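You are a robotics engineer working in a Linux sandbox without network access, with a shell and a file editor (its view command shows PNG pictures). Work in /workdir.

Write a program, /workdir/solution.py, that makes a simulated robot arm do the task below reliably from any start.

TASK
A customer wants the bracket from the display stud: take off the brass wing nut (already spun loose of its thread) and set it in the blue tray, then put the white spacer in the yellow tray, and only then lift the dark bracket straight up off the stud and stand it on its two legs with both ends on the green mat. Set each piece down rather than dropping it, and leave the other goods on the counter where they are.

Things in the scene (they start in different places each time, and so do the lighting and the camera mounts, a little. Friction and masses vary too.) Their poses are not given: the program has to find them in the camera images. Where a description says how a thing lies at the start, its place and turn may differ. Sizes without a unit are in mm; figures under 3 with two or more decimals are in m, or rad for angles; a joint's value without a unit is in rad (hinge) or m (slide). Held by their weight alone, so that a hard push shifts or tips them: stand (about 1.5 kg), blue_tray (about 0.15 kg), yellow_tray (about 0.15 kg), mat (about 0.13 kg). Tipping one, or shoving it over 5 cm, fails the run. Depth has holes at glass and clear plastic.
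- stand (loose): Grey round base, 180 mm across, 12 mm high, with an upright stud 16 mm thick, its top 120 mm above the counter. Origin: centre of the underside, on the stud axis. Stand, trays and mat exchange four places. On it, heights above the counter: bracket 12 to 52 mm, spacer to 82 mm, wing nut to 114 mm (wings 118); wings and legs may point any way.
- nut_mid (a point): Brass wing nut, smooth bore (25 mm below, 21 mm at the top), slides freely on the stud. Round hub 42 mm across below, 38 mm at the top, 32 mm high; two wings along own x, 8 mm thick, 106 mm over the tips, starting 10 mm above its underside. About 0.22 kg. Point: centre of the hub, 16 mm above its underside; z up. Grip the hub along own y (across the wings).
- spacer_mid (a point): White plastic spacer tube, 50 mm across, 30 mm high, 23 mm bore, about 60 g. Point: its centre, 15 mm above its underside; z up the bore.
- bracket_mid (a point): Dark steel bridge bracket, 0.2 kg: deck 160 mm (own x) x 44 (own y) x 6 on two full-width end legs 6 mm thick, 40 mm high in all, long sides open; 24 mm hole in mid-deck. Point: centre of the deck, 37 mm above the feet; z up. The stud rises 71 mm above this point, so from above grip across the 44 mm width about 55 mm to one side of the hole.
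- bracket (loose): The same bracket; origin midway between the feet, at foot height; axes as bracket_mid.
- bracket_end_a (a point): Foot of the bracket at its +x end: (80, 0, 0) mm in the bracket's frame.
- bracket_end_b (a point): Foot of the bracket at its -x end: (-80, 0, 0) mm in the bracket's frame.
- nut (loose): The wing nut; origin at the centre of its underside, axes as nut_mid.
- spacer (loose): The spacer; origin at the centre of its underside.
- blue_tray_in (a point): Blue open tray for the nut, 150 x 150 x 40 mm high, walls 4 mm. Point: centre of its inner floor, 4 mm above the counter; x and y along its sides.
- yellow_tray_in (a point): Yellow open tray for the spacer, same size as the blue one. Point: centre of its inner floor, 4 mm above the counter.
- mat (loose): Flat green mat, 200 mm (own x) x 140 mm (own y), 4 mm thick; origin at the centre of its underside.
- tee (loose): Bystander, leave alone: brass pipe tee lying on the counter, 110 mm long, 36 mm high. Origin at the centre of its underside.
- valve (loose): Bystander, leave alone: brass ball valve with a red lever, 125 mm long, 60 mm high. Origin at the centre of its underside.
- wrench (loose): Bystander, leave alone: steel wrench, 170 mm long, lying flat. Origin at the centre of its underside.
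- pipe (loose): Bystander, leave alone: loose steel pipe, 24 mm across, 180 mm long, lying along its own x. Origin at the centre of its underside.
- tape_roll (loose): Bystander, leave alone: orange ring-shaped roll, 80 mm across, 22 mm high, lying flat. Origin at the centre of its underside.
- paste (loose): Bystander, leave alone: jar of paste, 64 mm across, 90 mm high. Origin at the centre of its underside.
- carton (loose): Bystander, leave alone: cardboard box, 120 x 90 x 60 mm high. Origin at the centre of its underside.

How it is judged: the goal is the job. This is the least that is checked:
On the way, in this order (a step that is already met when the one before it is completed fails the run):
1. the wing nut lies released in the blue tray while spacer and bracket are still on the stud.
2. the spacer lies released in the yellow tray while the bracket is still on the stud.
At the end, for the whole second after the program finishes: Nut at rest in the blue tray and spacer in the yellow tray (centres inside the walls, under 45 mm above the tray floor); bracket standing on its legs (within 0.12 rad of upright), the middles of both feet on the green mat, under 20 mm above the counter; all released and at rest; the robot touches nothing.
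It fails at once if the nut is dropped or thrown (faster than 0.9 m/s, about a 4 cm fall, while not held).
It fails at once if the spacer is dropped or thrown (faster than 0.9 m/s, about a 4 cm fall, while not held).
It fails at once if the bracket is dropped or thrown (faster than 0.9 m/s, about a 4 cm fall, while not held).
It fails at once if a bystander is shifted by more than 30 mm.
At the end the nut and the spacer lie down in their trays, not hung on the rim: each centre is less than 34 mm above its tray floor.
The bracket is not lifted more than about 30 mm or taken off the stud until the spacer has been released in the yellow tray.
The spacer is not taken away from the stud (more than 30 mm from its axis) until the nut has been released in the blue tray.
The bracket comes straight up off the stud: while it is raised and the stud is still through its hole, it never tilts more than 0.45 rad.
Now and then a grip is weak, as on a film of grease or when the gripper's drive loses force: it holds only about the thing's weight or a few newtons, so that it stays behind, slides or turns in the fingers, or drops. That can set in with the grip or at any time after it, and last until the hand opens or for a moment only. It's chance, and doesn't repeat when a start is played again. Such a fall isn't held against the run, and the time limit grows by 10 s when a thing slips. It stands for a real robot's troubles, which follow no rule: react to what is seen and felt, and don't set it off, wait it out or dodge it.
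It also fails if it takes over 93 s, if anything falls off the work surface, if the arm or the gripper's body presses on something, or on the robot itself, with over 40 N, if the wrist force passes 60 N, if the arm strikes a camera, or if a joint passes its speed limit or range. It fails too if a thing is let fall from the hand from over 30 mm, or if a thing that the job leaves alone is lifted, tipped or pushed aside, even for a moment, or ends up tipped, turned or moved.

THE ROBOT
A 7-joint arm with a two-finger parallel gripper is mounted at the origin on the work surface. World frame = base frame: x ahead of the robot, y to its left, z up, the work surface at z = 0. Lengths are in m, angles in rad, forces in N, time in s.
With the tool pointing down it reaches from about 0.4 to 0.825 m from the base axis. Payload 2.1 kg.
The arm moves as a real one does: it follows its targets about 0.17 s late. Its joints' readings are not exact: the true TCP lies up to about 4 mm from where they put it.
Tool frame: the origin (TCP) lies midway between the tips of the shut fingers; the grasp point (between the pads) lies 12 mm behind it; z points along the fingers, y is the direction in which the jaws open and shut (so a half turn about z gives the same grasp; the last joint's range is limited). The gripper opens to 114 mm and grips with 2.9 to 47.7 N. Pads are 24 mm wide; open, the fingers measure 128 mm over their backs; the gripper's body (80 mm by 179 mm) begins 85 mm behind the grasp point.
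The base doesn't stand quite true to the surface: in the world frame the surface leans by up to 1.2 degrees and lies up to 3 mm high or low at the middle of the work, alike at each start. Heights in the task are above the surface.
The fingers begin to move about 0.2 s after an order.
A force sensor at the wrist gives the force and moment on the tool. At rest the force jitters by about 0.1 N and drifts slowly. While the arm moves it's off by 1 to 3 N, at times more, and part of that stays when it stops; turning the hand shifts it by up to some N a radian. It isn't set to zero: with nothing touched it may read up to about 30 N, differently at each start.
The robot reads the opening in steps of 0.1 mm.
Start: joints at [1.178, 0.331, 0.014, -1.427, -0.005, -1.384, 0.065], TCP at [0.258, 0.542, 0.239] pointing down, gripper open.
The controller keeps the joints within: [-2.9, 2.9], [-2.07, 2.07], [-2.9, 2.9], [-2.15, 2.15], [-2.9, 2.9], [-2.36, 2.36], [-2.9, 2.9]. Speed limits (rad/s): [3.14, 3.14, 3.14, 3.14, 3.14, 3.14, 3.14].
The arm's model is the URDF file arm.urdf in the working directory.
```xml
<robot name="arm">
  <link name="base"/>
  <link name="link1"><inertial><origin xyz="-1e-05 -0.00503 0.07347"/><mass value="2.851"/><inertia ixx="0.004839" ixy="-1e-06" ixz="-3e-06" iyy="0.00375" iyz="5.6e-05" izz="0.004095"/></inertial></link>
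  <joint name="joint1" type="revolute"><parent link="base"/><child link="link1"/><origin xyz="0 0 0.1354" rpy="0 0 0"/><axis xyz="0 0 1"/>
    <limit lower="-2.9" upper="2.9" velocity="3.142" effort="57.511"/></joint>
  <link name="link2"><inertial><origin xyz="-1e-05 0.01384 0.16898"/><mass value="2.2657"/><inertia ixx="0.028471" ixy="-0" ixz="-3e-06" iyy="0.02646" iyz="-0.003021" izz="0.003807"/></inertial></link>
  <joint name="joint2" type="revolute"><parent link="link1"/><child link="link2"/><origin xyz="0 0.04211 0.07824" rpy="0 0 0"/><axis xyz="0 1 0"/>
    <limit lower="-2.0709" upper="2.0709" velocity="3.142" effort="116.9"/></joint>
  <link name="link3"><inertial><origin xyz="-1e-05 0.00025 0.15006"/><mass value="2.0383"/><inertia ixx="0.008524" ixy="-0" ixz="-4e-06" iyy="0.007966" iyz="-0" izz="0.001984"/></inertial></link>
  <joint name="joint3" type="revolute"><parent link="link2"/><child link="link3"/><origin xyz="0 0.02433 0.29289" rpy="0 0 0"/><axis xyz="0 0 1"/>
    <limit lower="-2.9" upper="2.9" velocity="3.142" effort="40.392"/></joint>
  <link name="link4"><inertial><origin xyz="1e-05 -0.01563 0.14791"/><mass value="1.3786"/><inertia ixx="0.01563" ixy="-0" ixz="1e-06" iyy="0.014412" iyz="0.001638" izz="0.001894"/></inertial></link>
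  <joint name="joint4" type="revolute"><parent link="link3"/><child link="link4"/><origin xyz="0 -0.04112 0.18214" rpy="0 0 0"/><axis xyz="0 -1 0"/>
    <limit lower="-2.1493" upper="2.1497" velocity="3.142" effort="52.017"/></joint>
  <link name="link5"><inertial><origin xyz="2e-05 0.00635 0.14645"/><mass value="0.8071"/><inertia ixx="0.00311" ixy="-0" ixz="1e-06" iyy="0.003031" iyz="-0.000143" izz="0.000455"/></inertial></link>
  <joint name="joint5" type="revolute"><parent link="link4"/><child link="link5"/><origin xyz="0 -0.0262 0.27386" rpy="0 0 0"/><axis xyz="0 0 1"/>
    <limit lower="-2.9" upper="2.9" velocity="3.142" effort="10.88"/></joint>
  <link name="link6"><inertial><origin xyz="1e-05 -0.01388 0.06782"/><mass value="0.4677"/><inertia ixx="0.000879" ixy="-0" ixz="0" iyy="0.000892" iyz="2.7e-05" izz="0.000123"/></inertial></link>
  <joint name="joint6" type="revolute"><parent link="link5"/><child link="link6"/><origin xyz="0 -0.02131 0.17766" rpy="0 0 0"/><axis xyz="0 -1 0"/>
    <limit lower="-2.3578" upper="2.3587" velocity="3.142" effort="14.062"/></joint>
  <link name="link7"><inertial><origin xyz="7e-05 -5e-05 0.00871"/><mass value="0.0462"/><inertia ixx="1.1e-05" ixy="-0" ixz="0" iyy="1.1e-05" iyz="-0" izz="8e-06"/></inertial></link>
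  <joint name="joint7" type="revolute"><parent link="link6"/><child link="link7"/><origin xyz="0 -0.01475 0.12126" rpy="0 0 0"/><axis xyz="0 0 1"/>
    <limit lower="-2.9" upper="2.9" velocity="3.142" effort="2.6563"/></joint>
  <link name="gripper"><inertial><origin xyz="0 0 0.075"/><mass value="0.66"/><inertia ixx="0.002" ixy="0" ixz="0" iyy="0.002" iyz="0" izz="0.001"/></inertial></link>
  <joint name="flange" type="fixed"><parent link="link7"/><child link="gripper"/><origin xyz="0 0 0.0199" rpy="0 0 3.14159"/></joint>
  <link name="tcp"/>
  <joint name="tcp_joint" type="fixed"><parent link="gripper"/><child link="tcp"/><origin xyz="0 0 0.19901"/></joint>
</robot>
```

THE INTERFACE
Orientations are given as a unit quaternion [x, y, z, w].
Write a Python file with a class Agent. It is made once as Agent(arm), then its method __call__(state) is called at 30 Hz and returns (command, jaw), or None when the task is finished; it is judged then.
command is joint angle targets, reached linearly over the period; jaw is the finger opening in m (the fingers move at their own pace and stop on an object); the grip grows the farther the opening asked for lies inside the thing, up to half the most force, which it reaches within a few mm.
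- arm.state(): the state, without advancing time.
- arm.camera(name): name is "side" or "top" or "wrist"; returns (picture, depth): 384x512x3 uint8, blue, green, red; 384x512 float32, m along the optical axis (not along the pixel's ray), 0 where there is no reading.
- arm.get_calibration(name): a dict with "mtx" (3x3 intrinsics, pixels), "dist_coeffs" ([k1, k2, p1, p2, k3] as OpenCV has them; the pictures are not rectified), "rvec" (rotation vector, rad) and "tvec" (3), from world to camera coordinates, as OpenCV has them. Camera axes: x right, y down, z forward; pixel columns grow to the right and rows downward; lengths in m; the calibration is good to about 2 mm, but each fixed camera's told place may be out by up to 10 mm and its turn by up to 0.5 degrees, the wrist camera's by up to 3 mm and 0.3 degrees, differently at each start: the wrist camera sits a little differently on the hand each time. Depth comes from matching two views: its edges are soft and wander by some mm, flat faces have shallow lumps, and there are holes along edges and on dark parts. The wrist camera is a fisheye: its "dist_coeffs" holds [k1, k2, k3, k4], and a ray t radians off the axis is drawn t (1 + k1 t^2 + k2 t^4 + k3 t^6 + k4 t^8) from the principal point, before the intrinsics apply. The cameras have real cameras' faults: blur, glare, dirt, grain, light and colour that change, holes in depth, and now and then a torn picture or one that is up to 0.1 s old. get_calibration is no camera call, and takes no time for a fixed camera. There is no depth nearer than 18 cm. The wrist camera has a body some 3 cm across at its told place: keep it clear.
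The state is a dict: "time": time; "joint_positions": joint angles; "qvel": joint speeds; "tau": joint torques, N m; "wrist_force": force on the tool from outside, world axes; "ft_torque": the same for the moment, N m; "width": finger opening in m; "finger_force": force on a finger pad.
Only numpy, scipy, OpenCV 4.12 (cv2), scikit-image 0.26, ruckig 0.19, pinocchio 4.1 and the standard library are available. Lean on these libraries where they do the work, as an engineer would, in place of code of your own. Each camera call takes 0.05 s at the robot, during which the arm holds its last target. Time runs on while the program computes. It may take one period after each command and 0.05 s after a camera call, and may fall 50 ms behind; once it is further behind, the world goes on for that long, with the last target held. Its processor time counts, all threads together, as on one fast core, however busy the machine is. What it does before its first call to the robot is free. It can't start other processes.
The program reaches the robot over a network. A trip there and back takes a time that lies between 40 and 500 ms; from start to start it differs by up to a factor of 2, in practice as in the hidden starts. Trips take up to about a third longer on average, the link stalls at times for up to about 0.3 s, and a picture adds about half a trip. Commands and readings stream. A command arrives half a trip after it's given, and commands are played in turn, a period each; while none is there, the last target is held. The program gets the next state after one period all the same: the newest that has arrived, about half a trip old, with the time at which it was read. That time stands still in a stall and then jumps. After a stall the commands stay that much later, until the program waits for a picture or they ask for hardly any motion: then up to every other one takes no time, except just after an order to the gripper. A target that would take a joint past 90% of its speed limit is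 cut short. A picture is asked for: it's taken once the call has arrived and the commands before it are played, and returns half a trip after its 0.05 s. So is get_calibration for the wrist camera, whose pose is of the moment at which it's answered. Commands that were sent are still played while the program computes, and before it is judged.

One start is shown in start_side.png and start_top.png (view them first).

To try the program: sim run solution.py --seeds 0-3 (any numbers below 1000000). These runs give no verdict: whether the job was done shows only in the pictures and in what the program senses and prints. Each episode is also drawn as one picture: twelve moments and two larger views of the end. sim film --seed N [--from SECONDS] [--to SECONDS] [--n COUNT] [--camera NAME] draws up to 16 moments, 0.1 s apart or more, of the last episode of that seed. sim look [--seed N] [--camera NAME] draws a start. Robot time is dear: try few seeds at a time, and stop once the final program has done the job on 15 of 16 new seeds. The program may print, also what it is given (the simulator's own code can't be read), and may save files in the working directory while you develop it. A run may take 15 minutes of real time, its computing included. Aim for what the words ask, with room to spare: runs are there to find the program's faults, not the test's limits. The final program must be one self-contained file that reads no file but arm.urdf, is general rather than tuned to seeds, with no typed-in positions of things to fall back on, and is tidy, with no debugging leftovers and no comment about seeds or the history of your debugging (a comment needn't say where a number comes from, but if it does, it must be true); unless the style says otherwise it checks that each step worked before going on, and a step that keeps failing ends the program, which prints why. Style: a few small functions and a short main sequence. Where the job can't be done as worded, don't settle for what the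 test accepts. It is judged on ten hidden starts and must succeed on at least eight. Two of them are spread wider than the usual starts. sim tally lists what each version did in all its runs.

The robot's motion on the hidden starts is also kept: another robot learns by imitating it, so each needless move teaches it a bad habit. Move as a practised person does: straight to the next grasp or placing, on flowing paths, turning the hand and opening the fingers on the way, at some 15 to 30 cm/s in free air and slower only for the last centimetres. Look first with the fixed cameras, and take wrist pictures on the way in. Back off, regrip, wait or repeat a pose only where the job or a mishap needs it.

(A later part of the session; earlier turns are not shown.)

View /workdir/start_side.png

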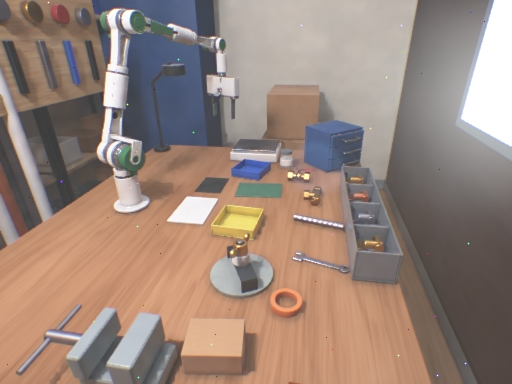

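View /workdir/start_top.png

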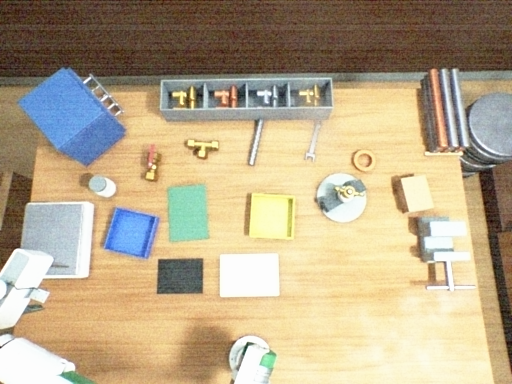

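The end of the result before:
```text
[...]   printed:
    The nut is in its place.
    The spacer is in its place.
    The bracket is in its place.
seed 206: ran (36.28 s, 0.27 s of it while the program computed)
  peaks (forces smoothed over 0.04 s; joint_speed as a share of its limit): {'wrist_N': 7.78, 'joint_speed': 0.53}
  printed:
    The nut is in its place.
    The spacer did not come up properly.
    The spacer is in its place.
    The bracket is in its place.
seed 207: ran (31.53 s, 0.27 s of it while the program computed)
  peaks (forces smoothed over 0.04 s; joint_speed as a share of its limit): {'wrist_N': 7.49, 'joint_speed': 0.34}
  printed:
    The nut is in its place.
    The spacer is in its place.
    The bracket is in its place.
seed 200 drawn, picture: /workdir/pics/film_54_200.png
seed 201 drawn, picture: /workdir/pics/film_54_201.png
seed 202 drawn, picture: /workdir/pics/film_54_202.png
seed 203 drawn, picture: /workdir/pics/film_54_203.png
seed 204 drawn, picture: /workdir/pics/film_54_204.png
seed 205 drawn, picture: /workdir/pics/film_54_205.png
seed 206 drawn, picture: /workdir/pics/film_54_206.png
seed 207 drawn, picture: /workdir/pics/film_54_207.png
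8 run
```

```bash
cd /workdir; sim run solution.py --seeds 208-215 | grep -v drawn; sim tally solution.py; python3 -c "
import cv2,numpy as np,glob
for n,r in (('a',range(200,208)),('b',range(208,216))):
    a=[cv2.resize(cv2.imread(glob.glob(f'pics/film_*_{s}.png')[0])[675:],None,fx=.85,fy=.85) for s in r]
    cv2.imwrite(n+'.png',np.vstack([np.hstack(a[i:i+2]) for i in range(0,8,2)]))"
```

View /workdir/a.png

View /workdir/b.png

```text
seed 208: ran (33.0 s, 0.55 s of it while the program computed)
  peaks (forces smoothed over 0.04 s; joint_speed as a share of its limit): {'wrist_N': 10.71, 'joint_speed': 0.25}
  printed:
    The nut is in its place.
    The spacer is in its place.
    The bracket is in its place.
seed 209: ran (34.87 s, 0.53 s of it while the program computed)
  peaks (forces smoothed over 0.04 s; joint_speed as a share of its limit): {'wrist_N': 11.71, 'joint_speed': 0.43}
  printed:
    The nut is in its place.
    The spacer is in its place.
    The bracket is in its place.
seed 210: ran (32.65 s, 0.48 s of it while the program computed)
  peaks (forces smoothed over 0.04 s; joint_speed as a share of its limit): {'wrist_N': 7.2, 'joint_speed': 0.53}
  printed:
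    The nut is in its place.
    The spacer is in its place.
    The bracket is in its place.
seed 211: ran (42.61 s, 0.38 s of it while the program computed)
  peaks (forces smoothed over 0.04 s; joint_speed as a share of its limit): {'wrist_N': 4.41, 'joint_speed': 0.35}
  printed:
    The nut slipped out of the hand.
    The nut is in its place.
    The spacer did not come up properly.
    The spacer is in its place.
    The bracket is in its place.
seed 212: ran (33.22 s, 0.37 s of it while the program computed)
  peaks (forces smoothed over 0.04 s; joint_speed as a share of its limit): {'wrist_N': 8.4, 'joint_speed': 0.38}
  printed:
    The nut is in its place.
    The spacer is in its place.
    The bracket is in its place.
seed 213: ran (41.28 s, 0.66 s of it while the program computed)
  peaks (forces smoothed over 0.04 s; joint_speed as a share of its limit): {'wrist_N': 8.36, 'joint_speed': 0.26}
  printed:
    The nut is in its place.
    The spacer is in its place.
    Stopped: the bracket is not to be seen, or lies so that it cannot be used
seed 214: ran (41.78 s, 0.28 s of it while the program computed)
  peaks (forces smoothed over 0.04 s; joint_speed as a share of its limit): {'wrist_N': 6.24, 'joint_speed': 0.22}
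  printed:
    The nut is in its place.
    The spacer did not come up properly.
    The spacer is in its place.
    The bracket is in its place.
seed 215: ran (37.14 s, 0.34 s of it while the program computed)
  peaks (forces smoothed over 0.04 s; joint_speed as a share of its limit): {'wrist_N': 8.08, 'joint_speed': 0.42}
  printed:
    The nut is in its place.
    The spacer is in its place.
    The bracket is in its place.
8 run
versions 1-2: 6 runs
version 3, dev.py: 4 runs, on seeds 11-14; peak wrist force 26 N, highest fall 0 mm, largest shift of a thing to be left alone 0 mm
version 4, dev.py: 3 runs, on seeds 15-17; peak wrist force 4 N, highest fall 0 mm, largest shift of a thing to be left alone 0 mm
version 5, dev.py: 3 runs, on seeds 15-17; peak wrist force 10 N, highest fall 135 mm, largest shift of a thing to be left alone 0 mm
version 6, dev.py: 4 runs, on seeds 18-21; peak wrist force 11 N, highest fall 96 mm, largest shift of a thing to be left alone 0 mm
version 7, dev.py: 4 runs, on seeds 22-25; peak wrist force 9 N, highest fall 115 mm, largest shift of a thing to be left alone 4 mm
version 8, dev.py: 8 runs, on seeds 100-107; peak wrist force 13 N, highest fall 0 mm, largest shift of a thing to be left alone 0 mm
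version 9, dev.py: 4 runs, on seeds 26-29; peak wrist force 13 N, highest fall 146 mm, largest shift of a thing to be left alone 15 mm
version 10, dev.py: 2 runs, on seeds 30-31; peak wrist force 10 N, highest fall 0 mm, largest shift of a thing to be left alone 0 mm
version 11, dev.py: 2 runs, on seeds 32-33; peak wrist force 12 N, highest fall 6 mm, largest shift of a thing to be left alone 0 mm
version 12, dev.py: 3 runs, on seeds 34-36; peak wrist force 31 N, highest fall 0 mm, largest shift of a thing to be left alone 0 mm
version 13, dev.py: 3 runs, on seeds 35,37-38; peak wrist force 48 N, highest fall 22 mm, largest shift of a thing to be left alone 0 mm
version 14, solution.py as it stands: 16 runs, on seeds 200-215; peak wrist force 12 N, highest fall 0 mm, largest shift of a thing to be left alone 0 mm
```

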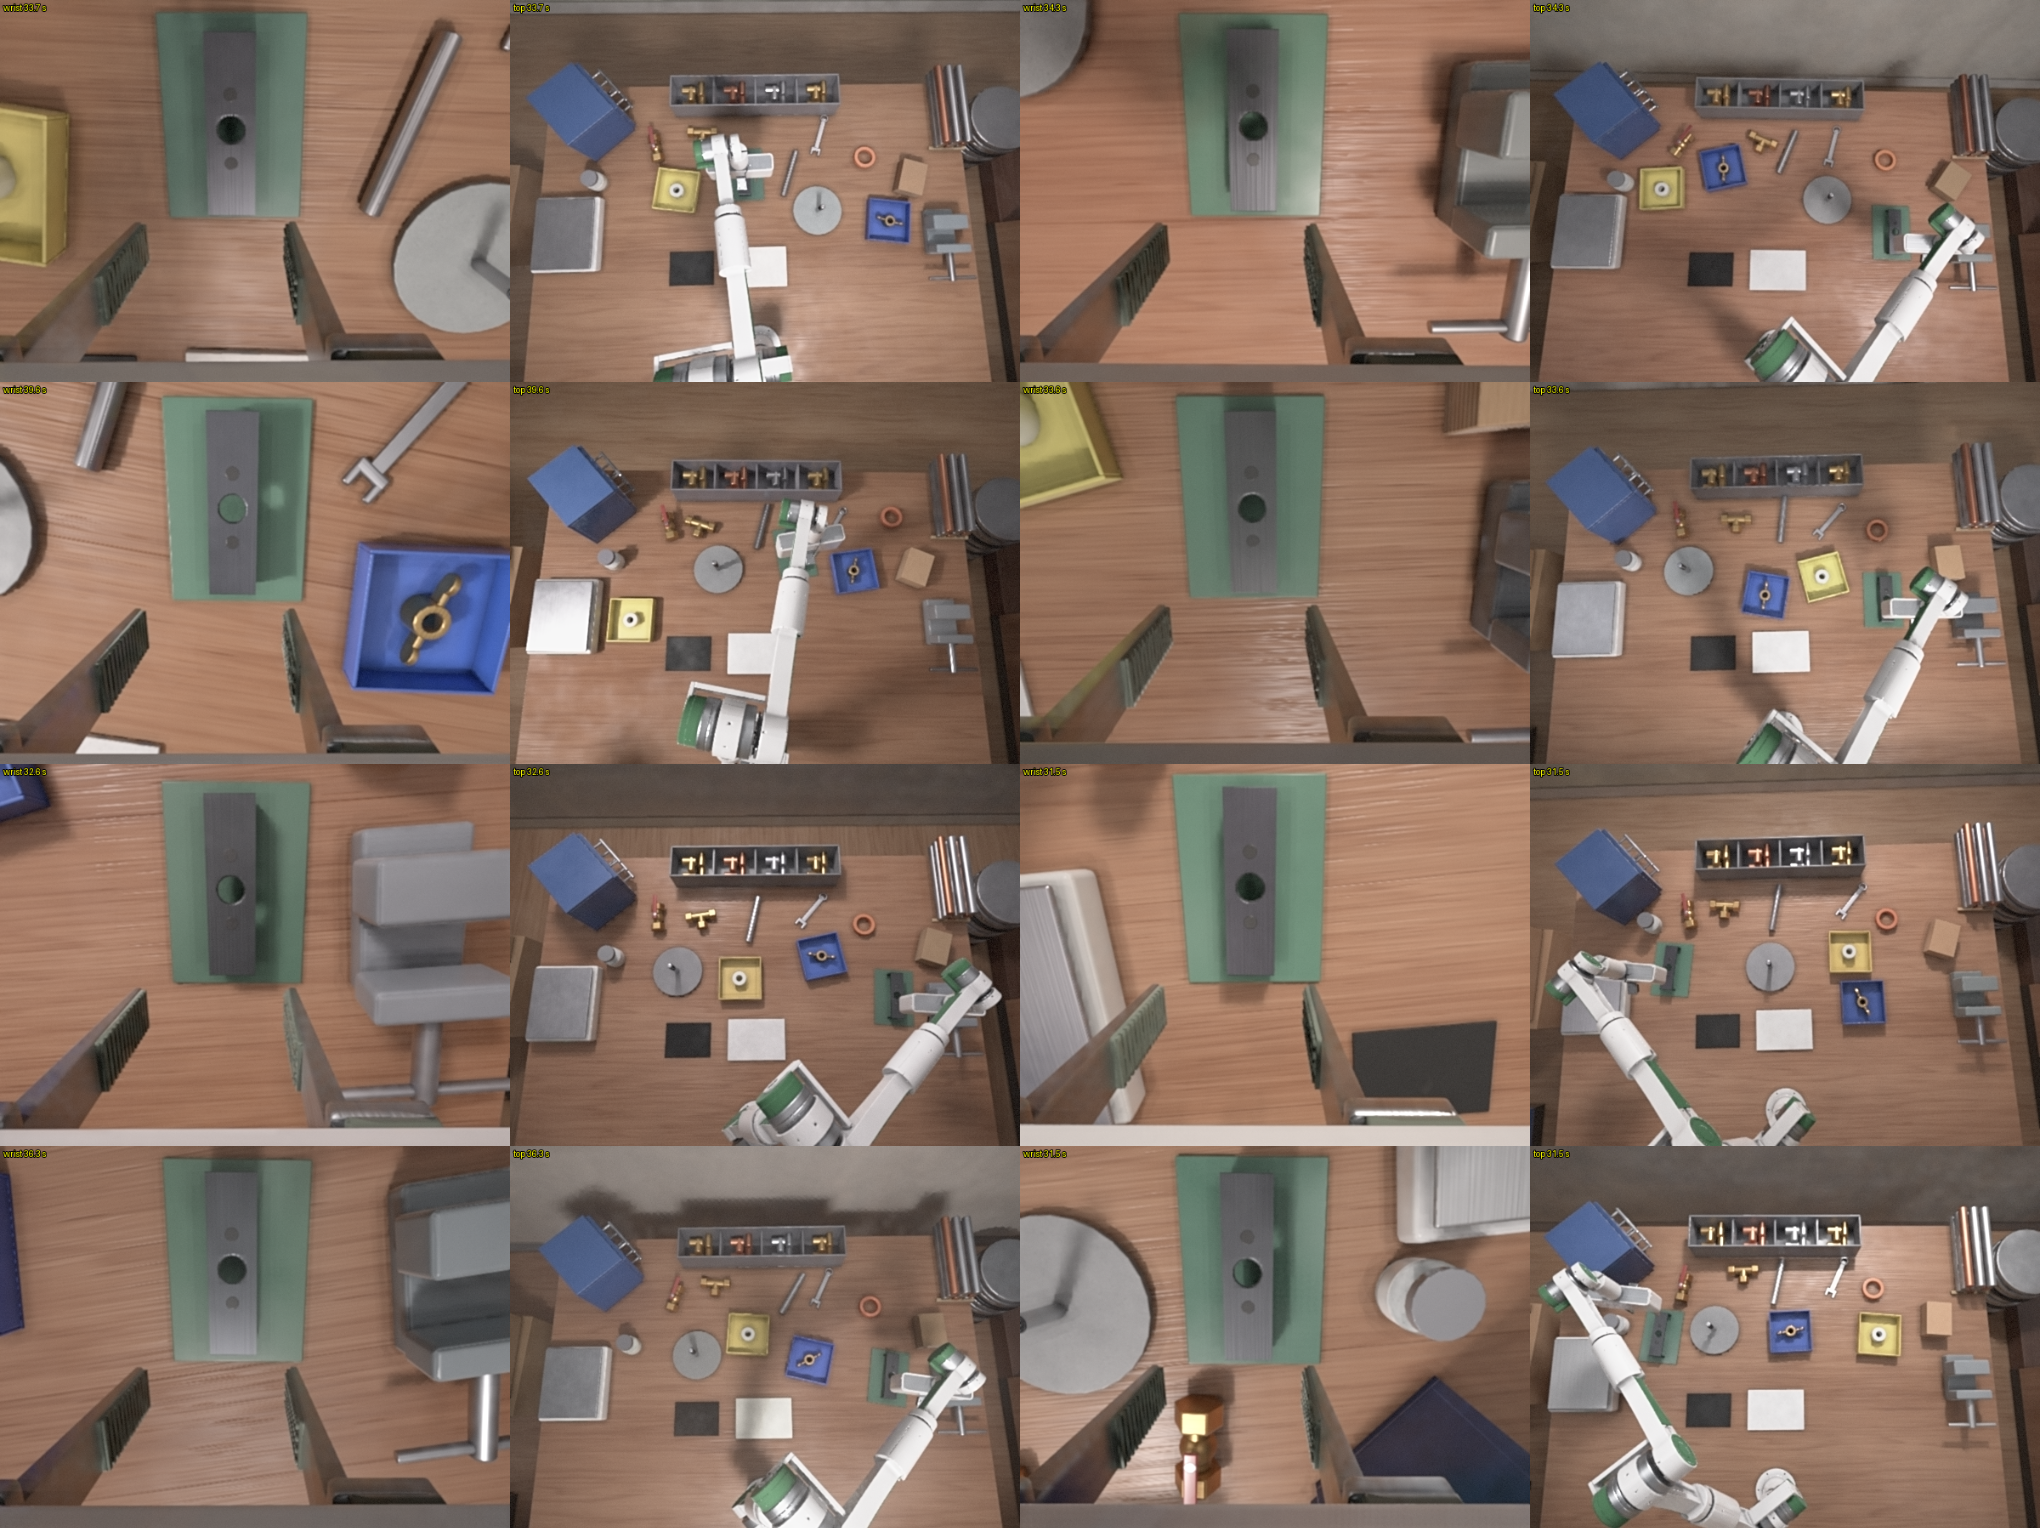

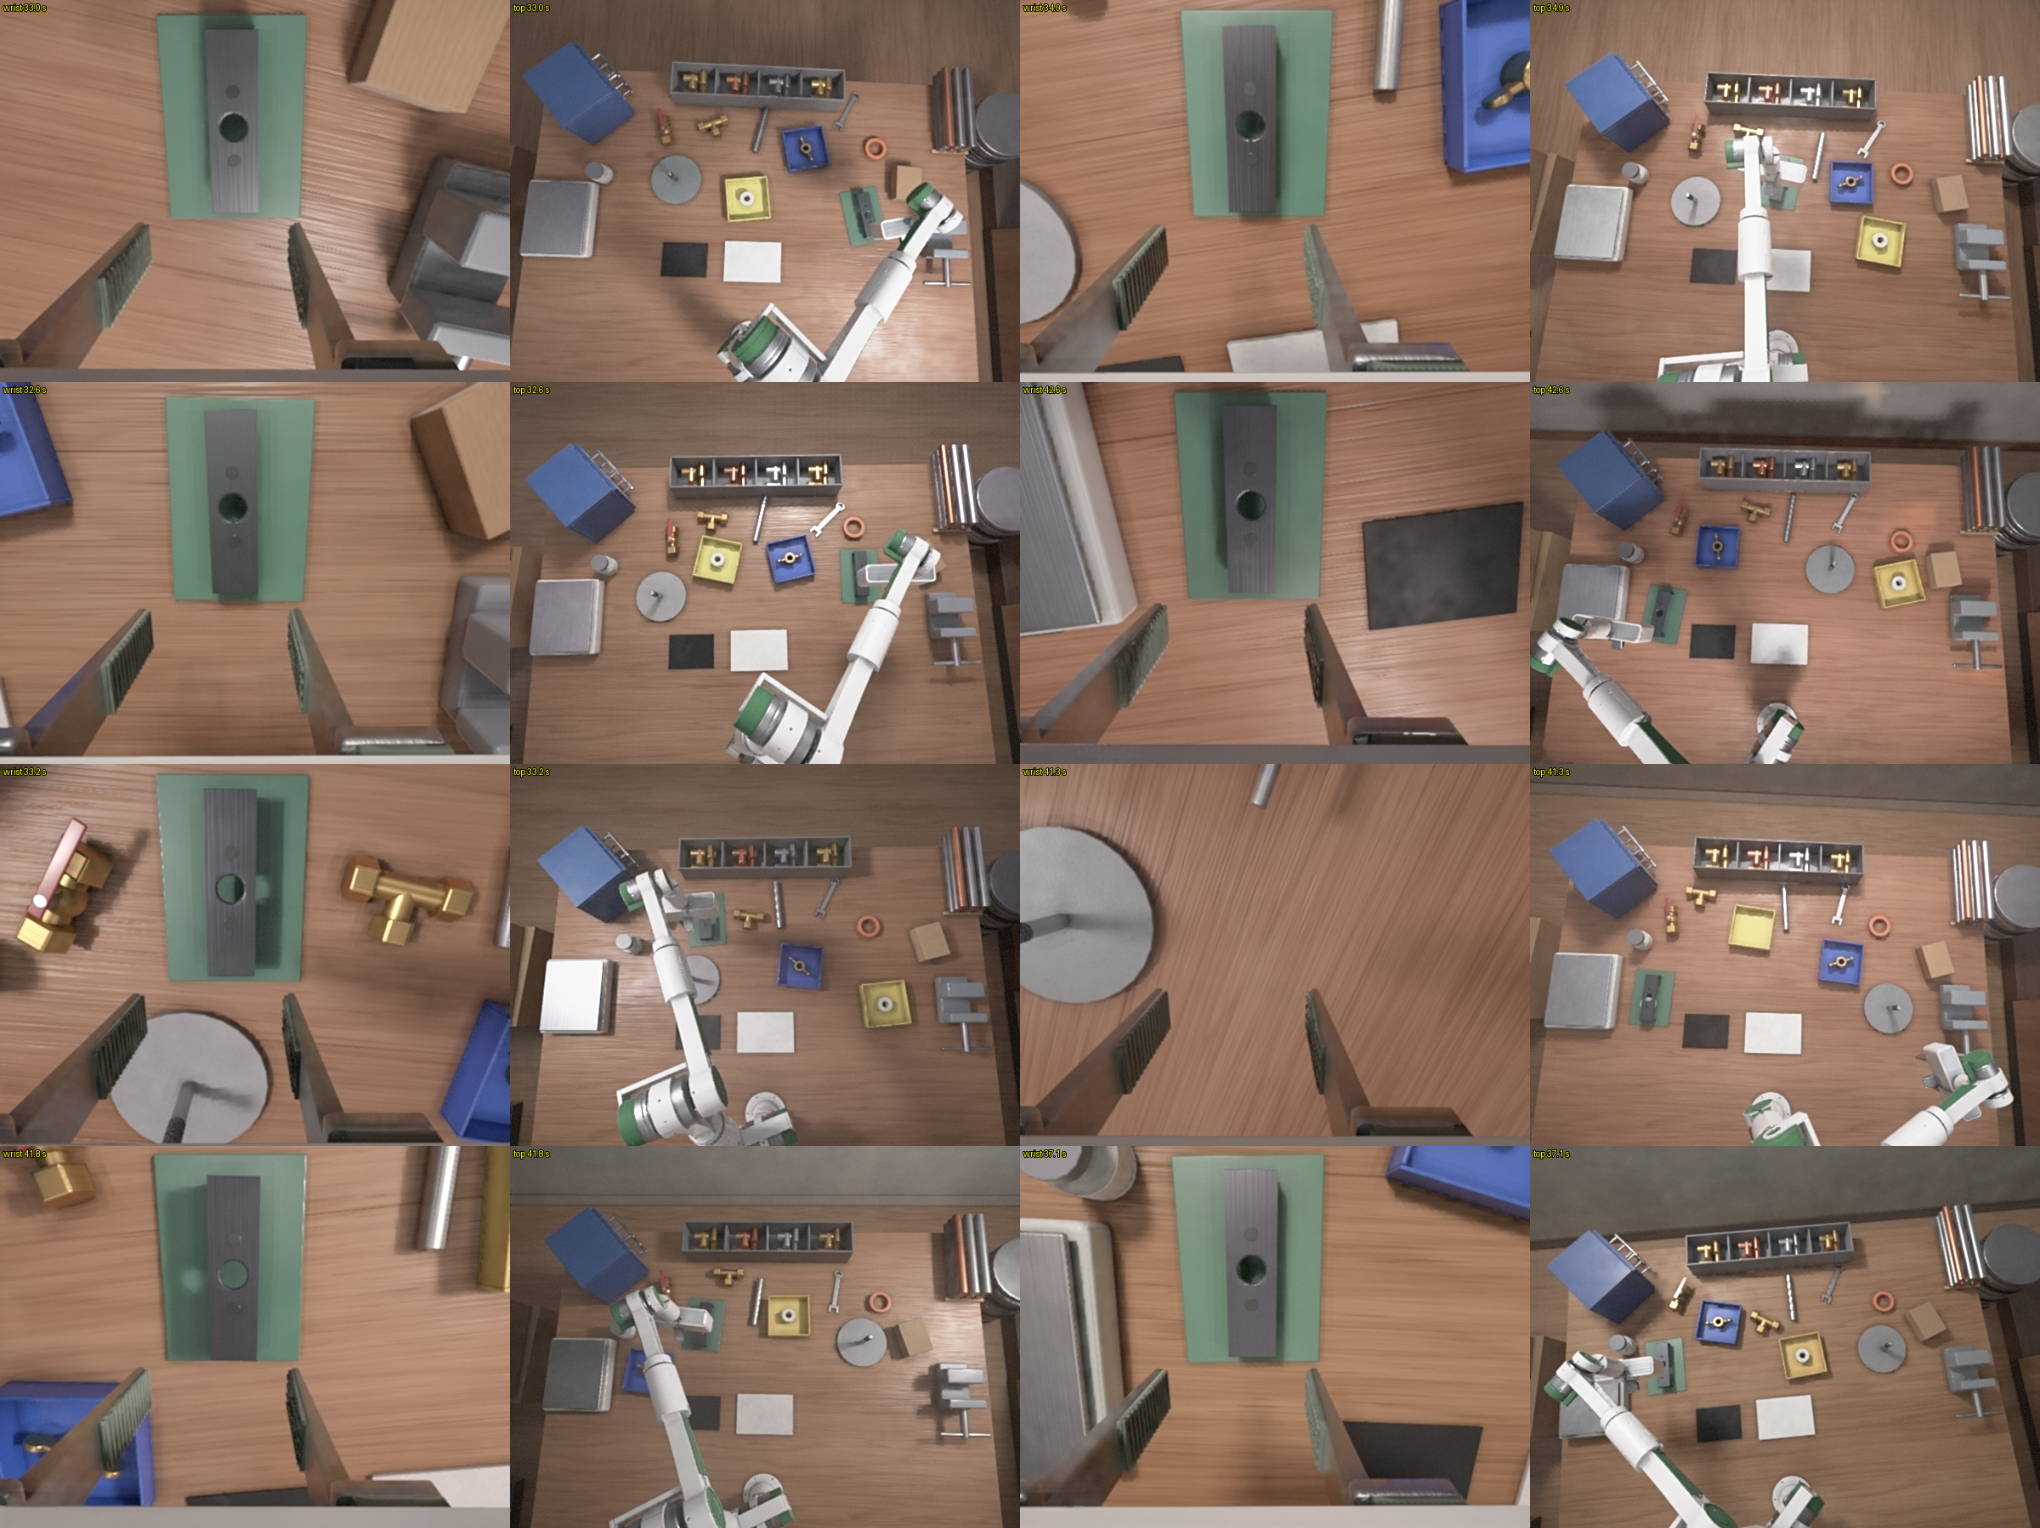

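```bash
cd /workdir; sim film --seed 213 --from 11 --to 26 --n 16 --camera wrist; ls pics/*213*
```

View /workdir/pics/film_62_213.png

```text
picture: /workdir/pics/part_2_213.png
pics/film_62_213.png
pics/part_2_213.png
```

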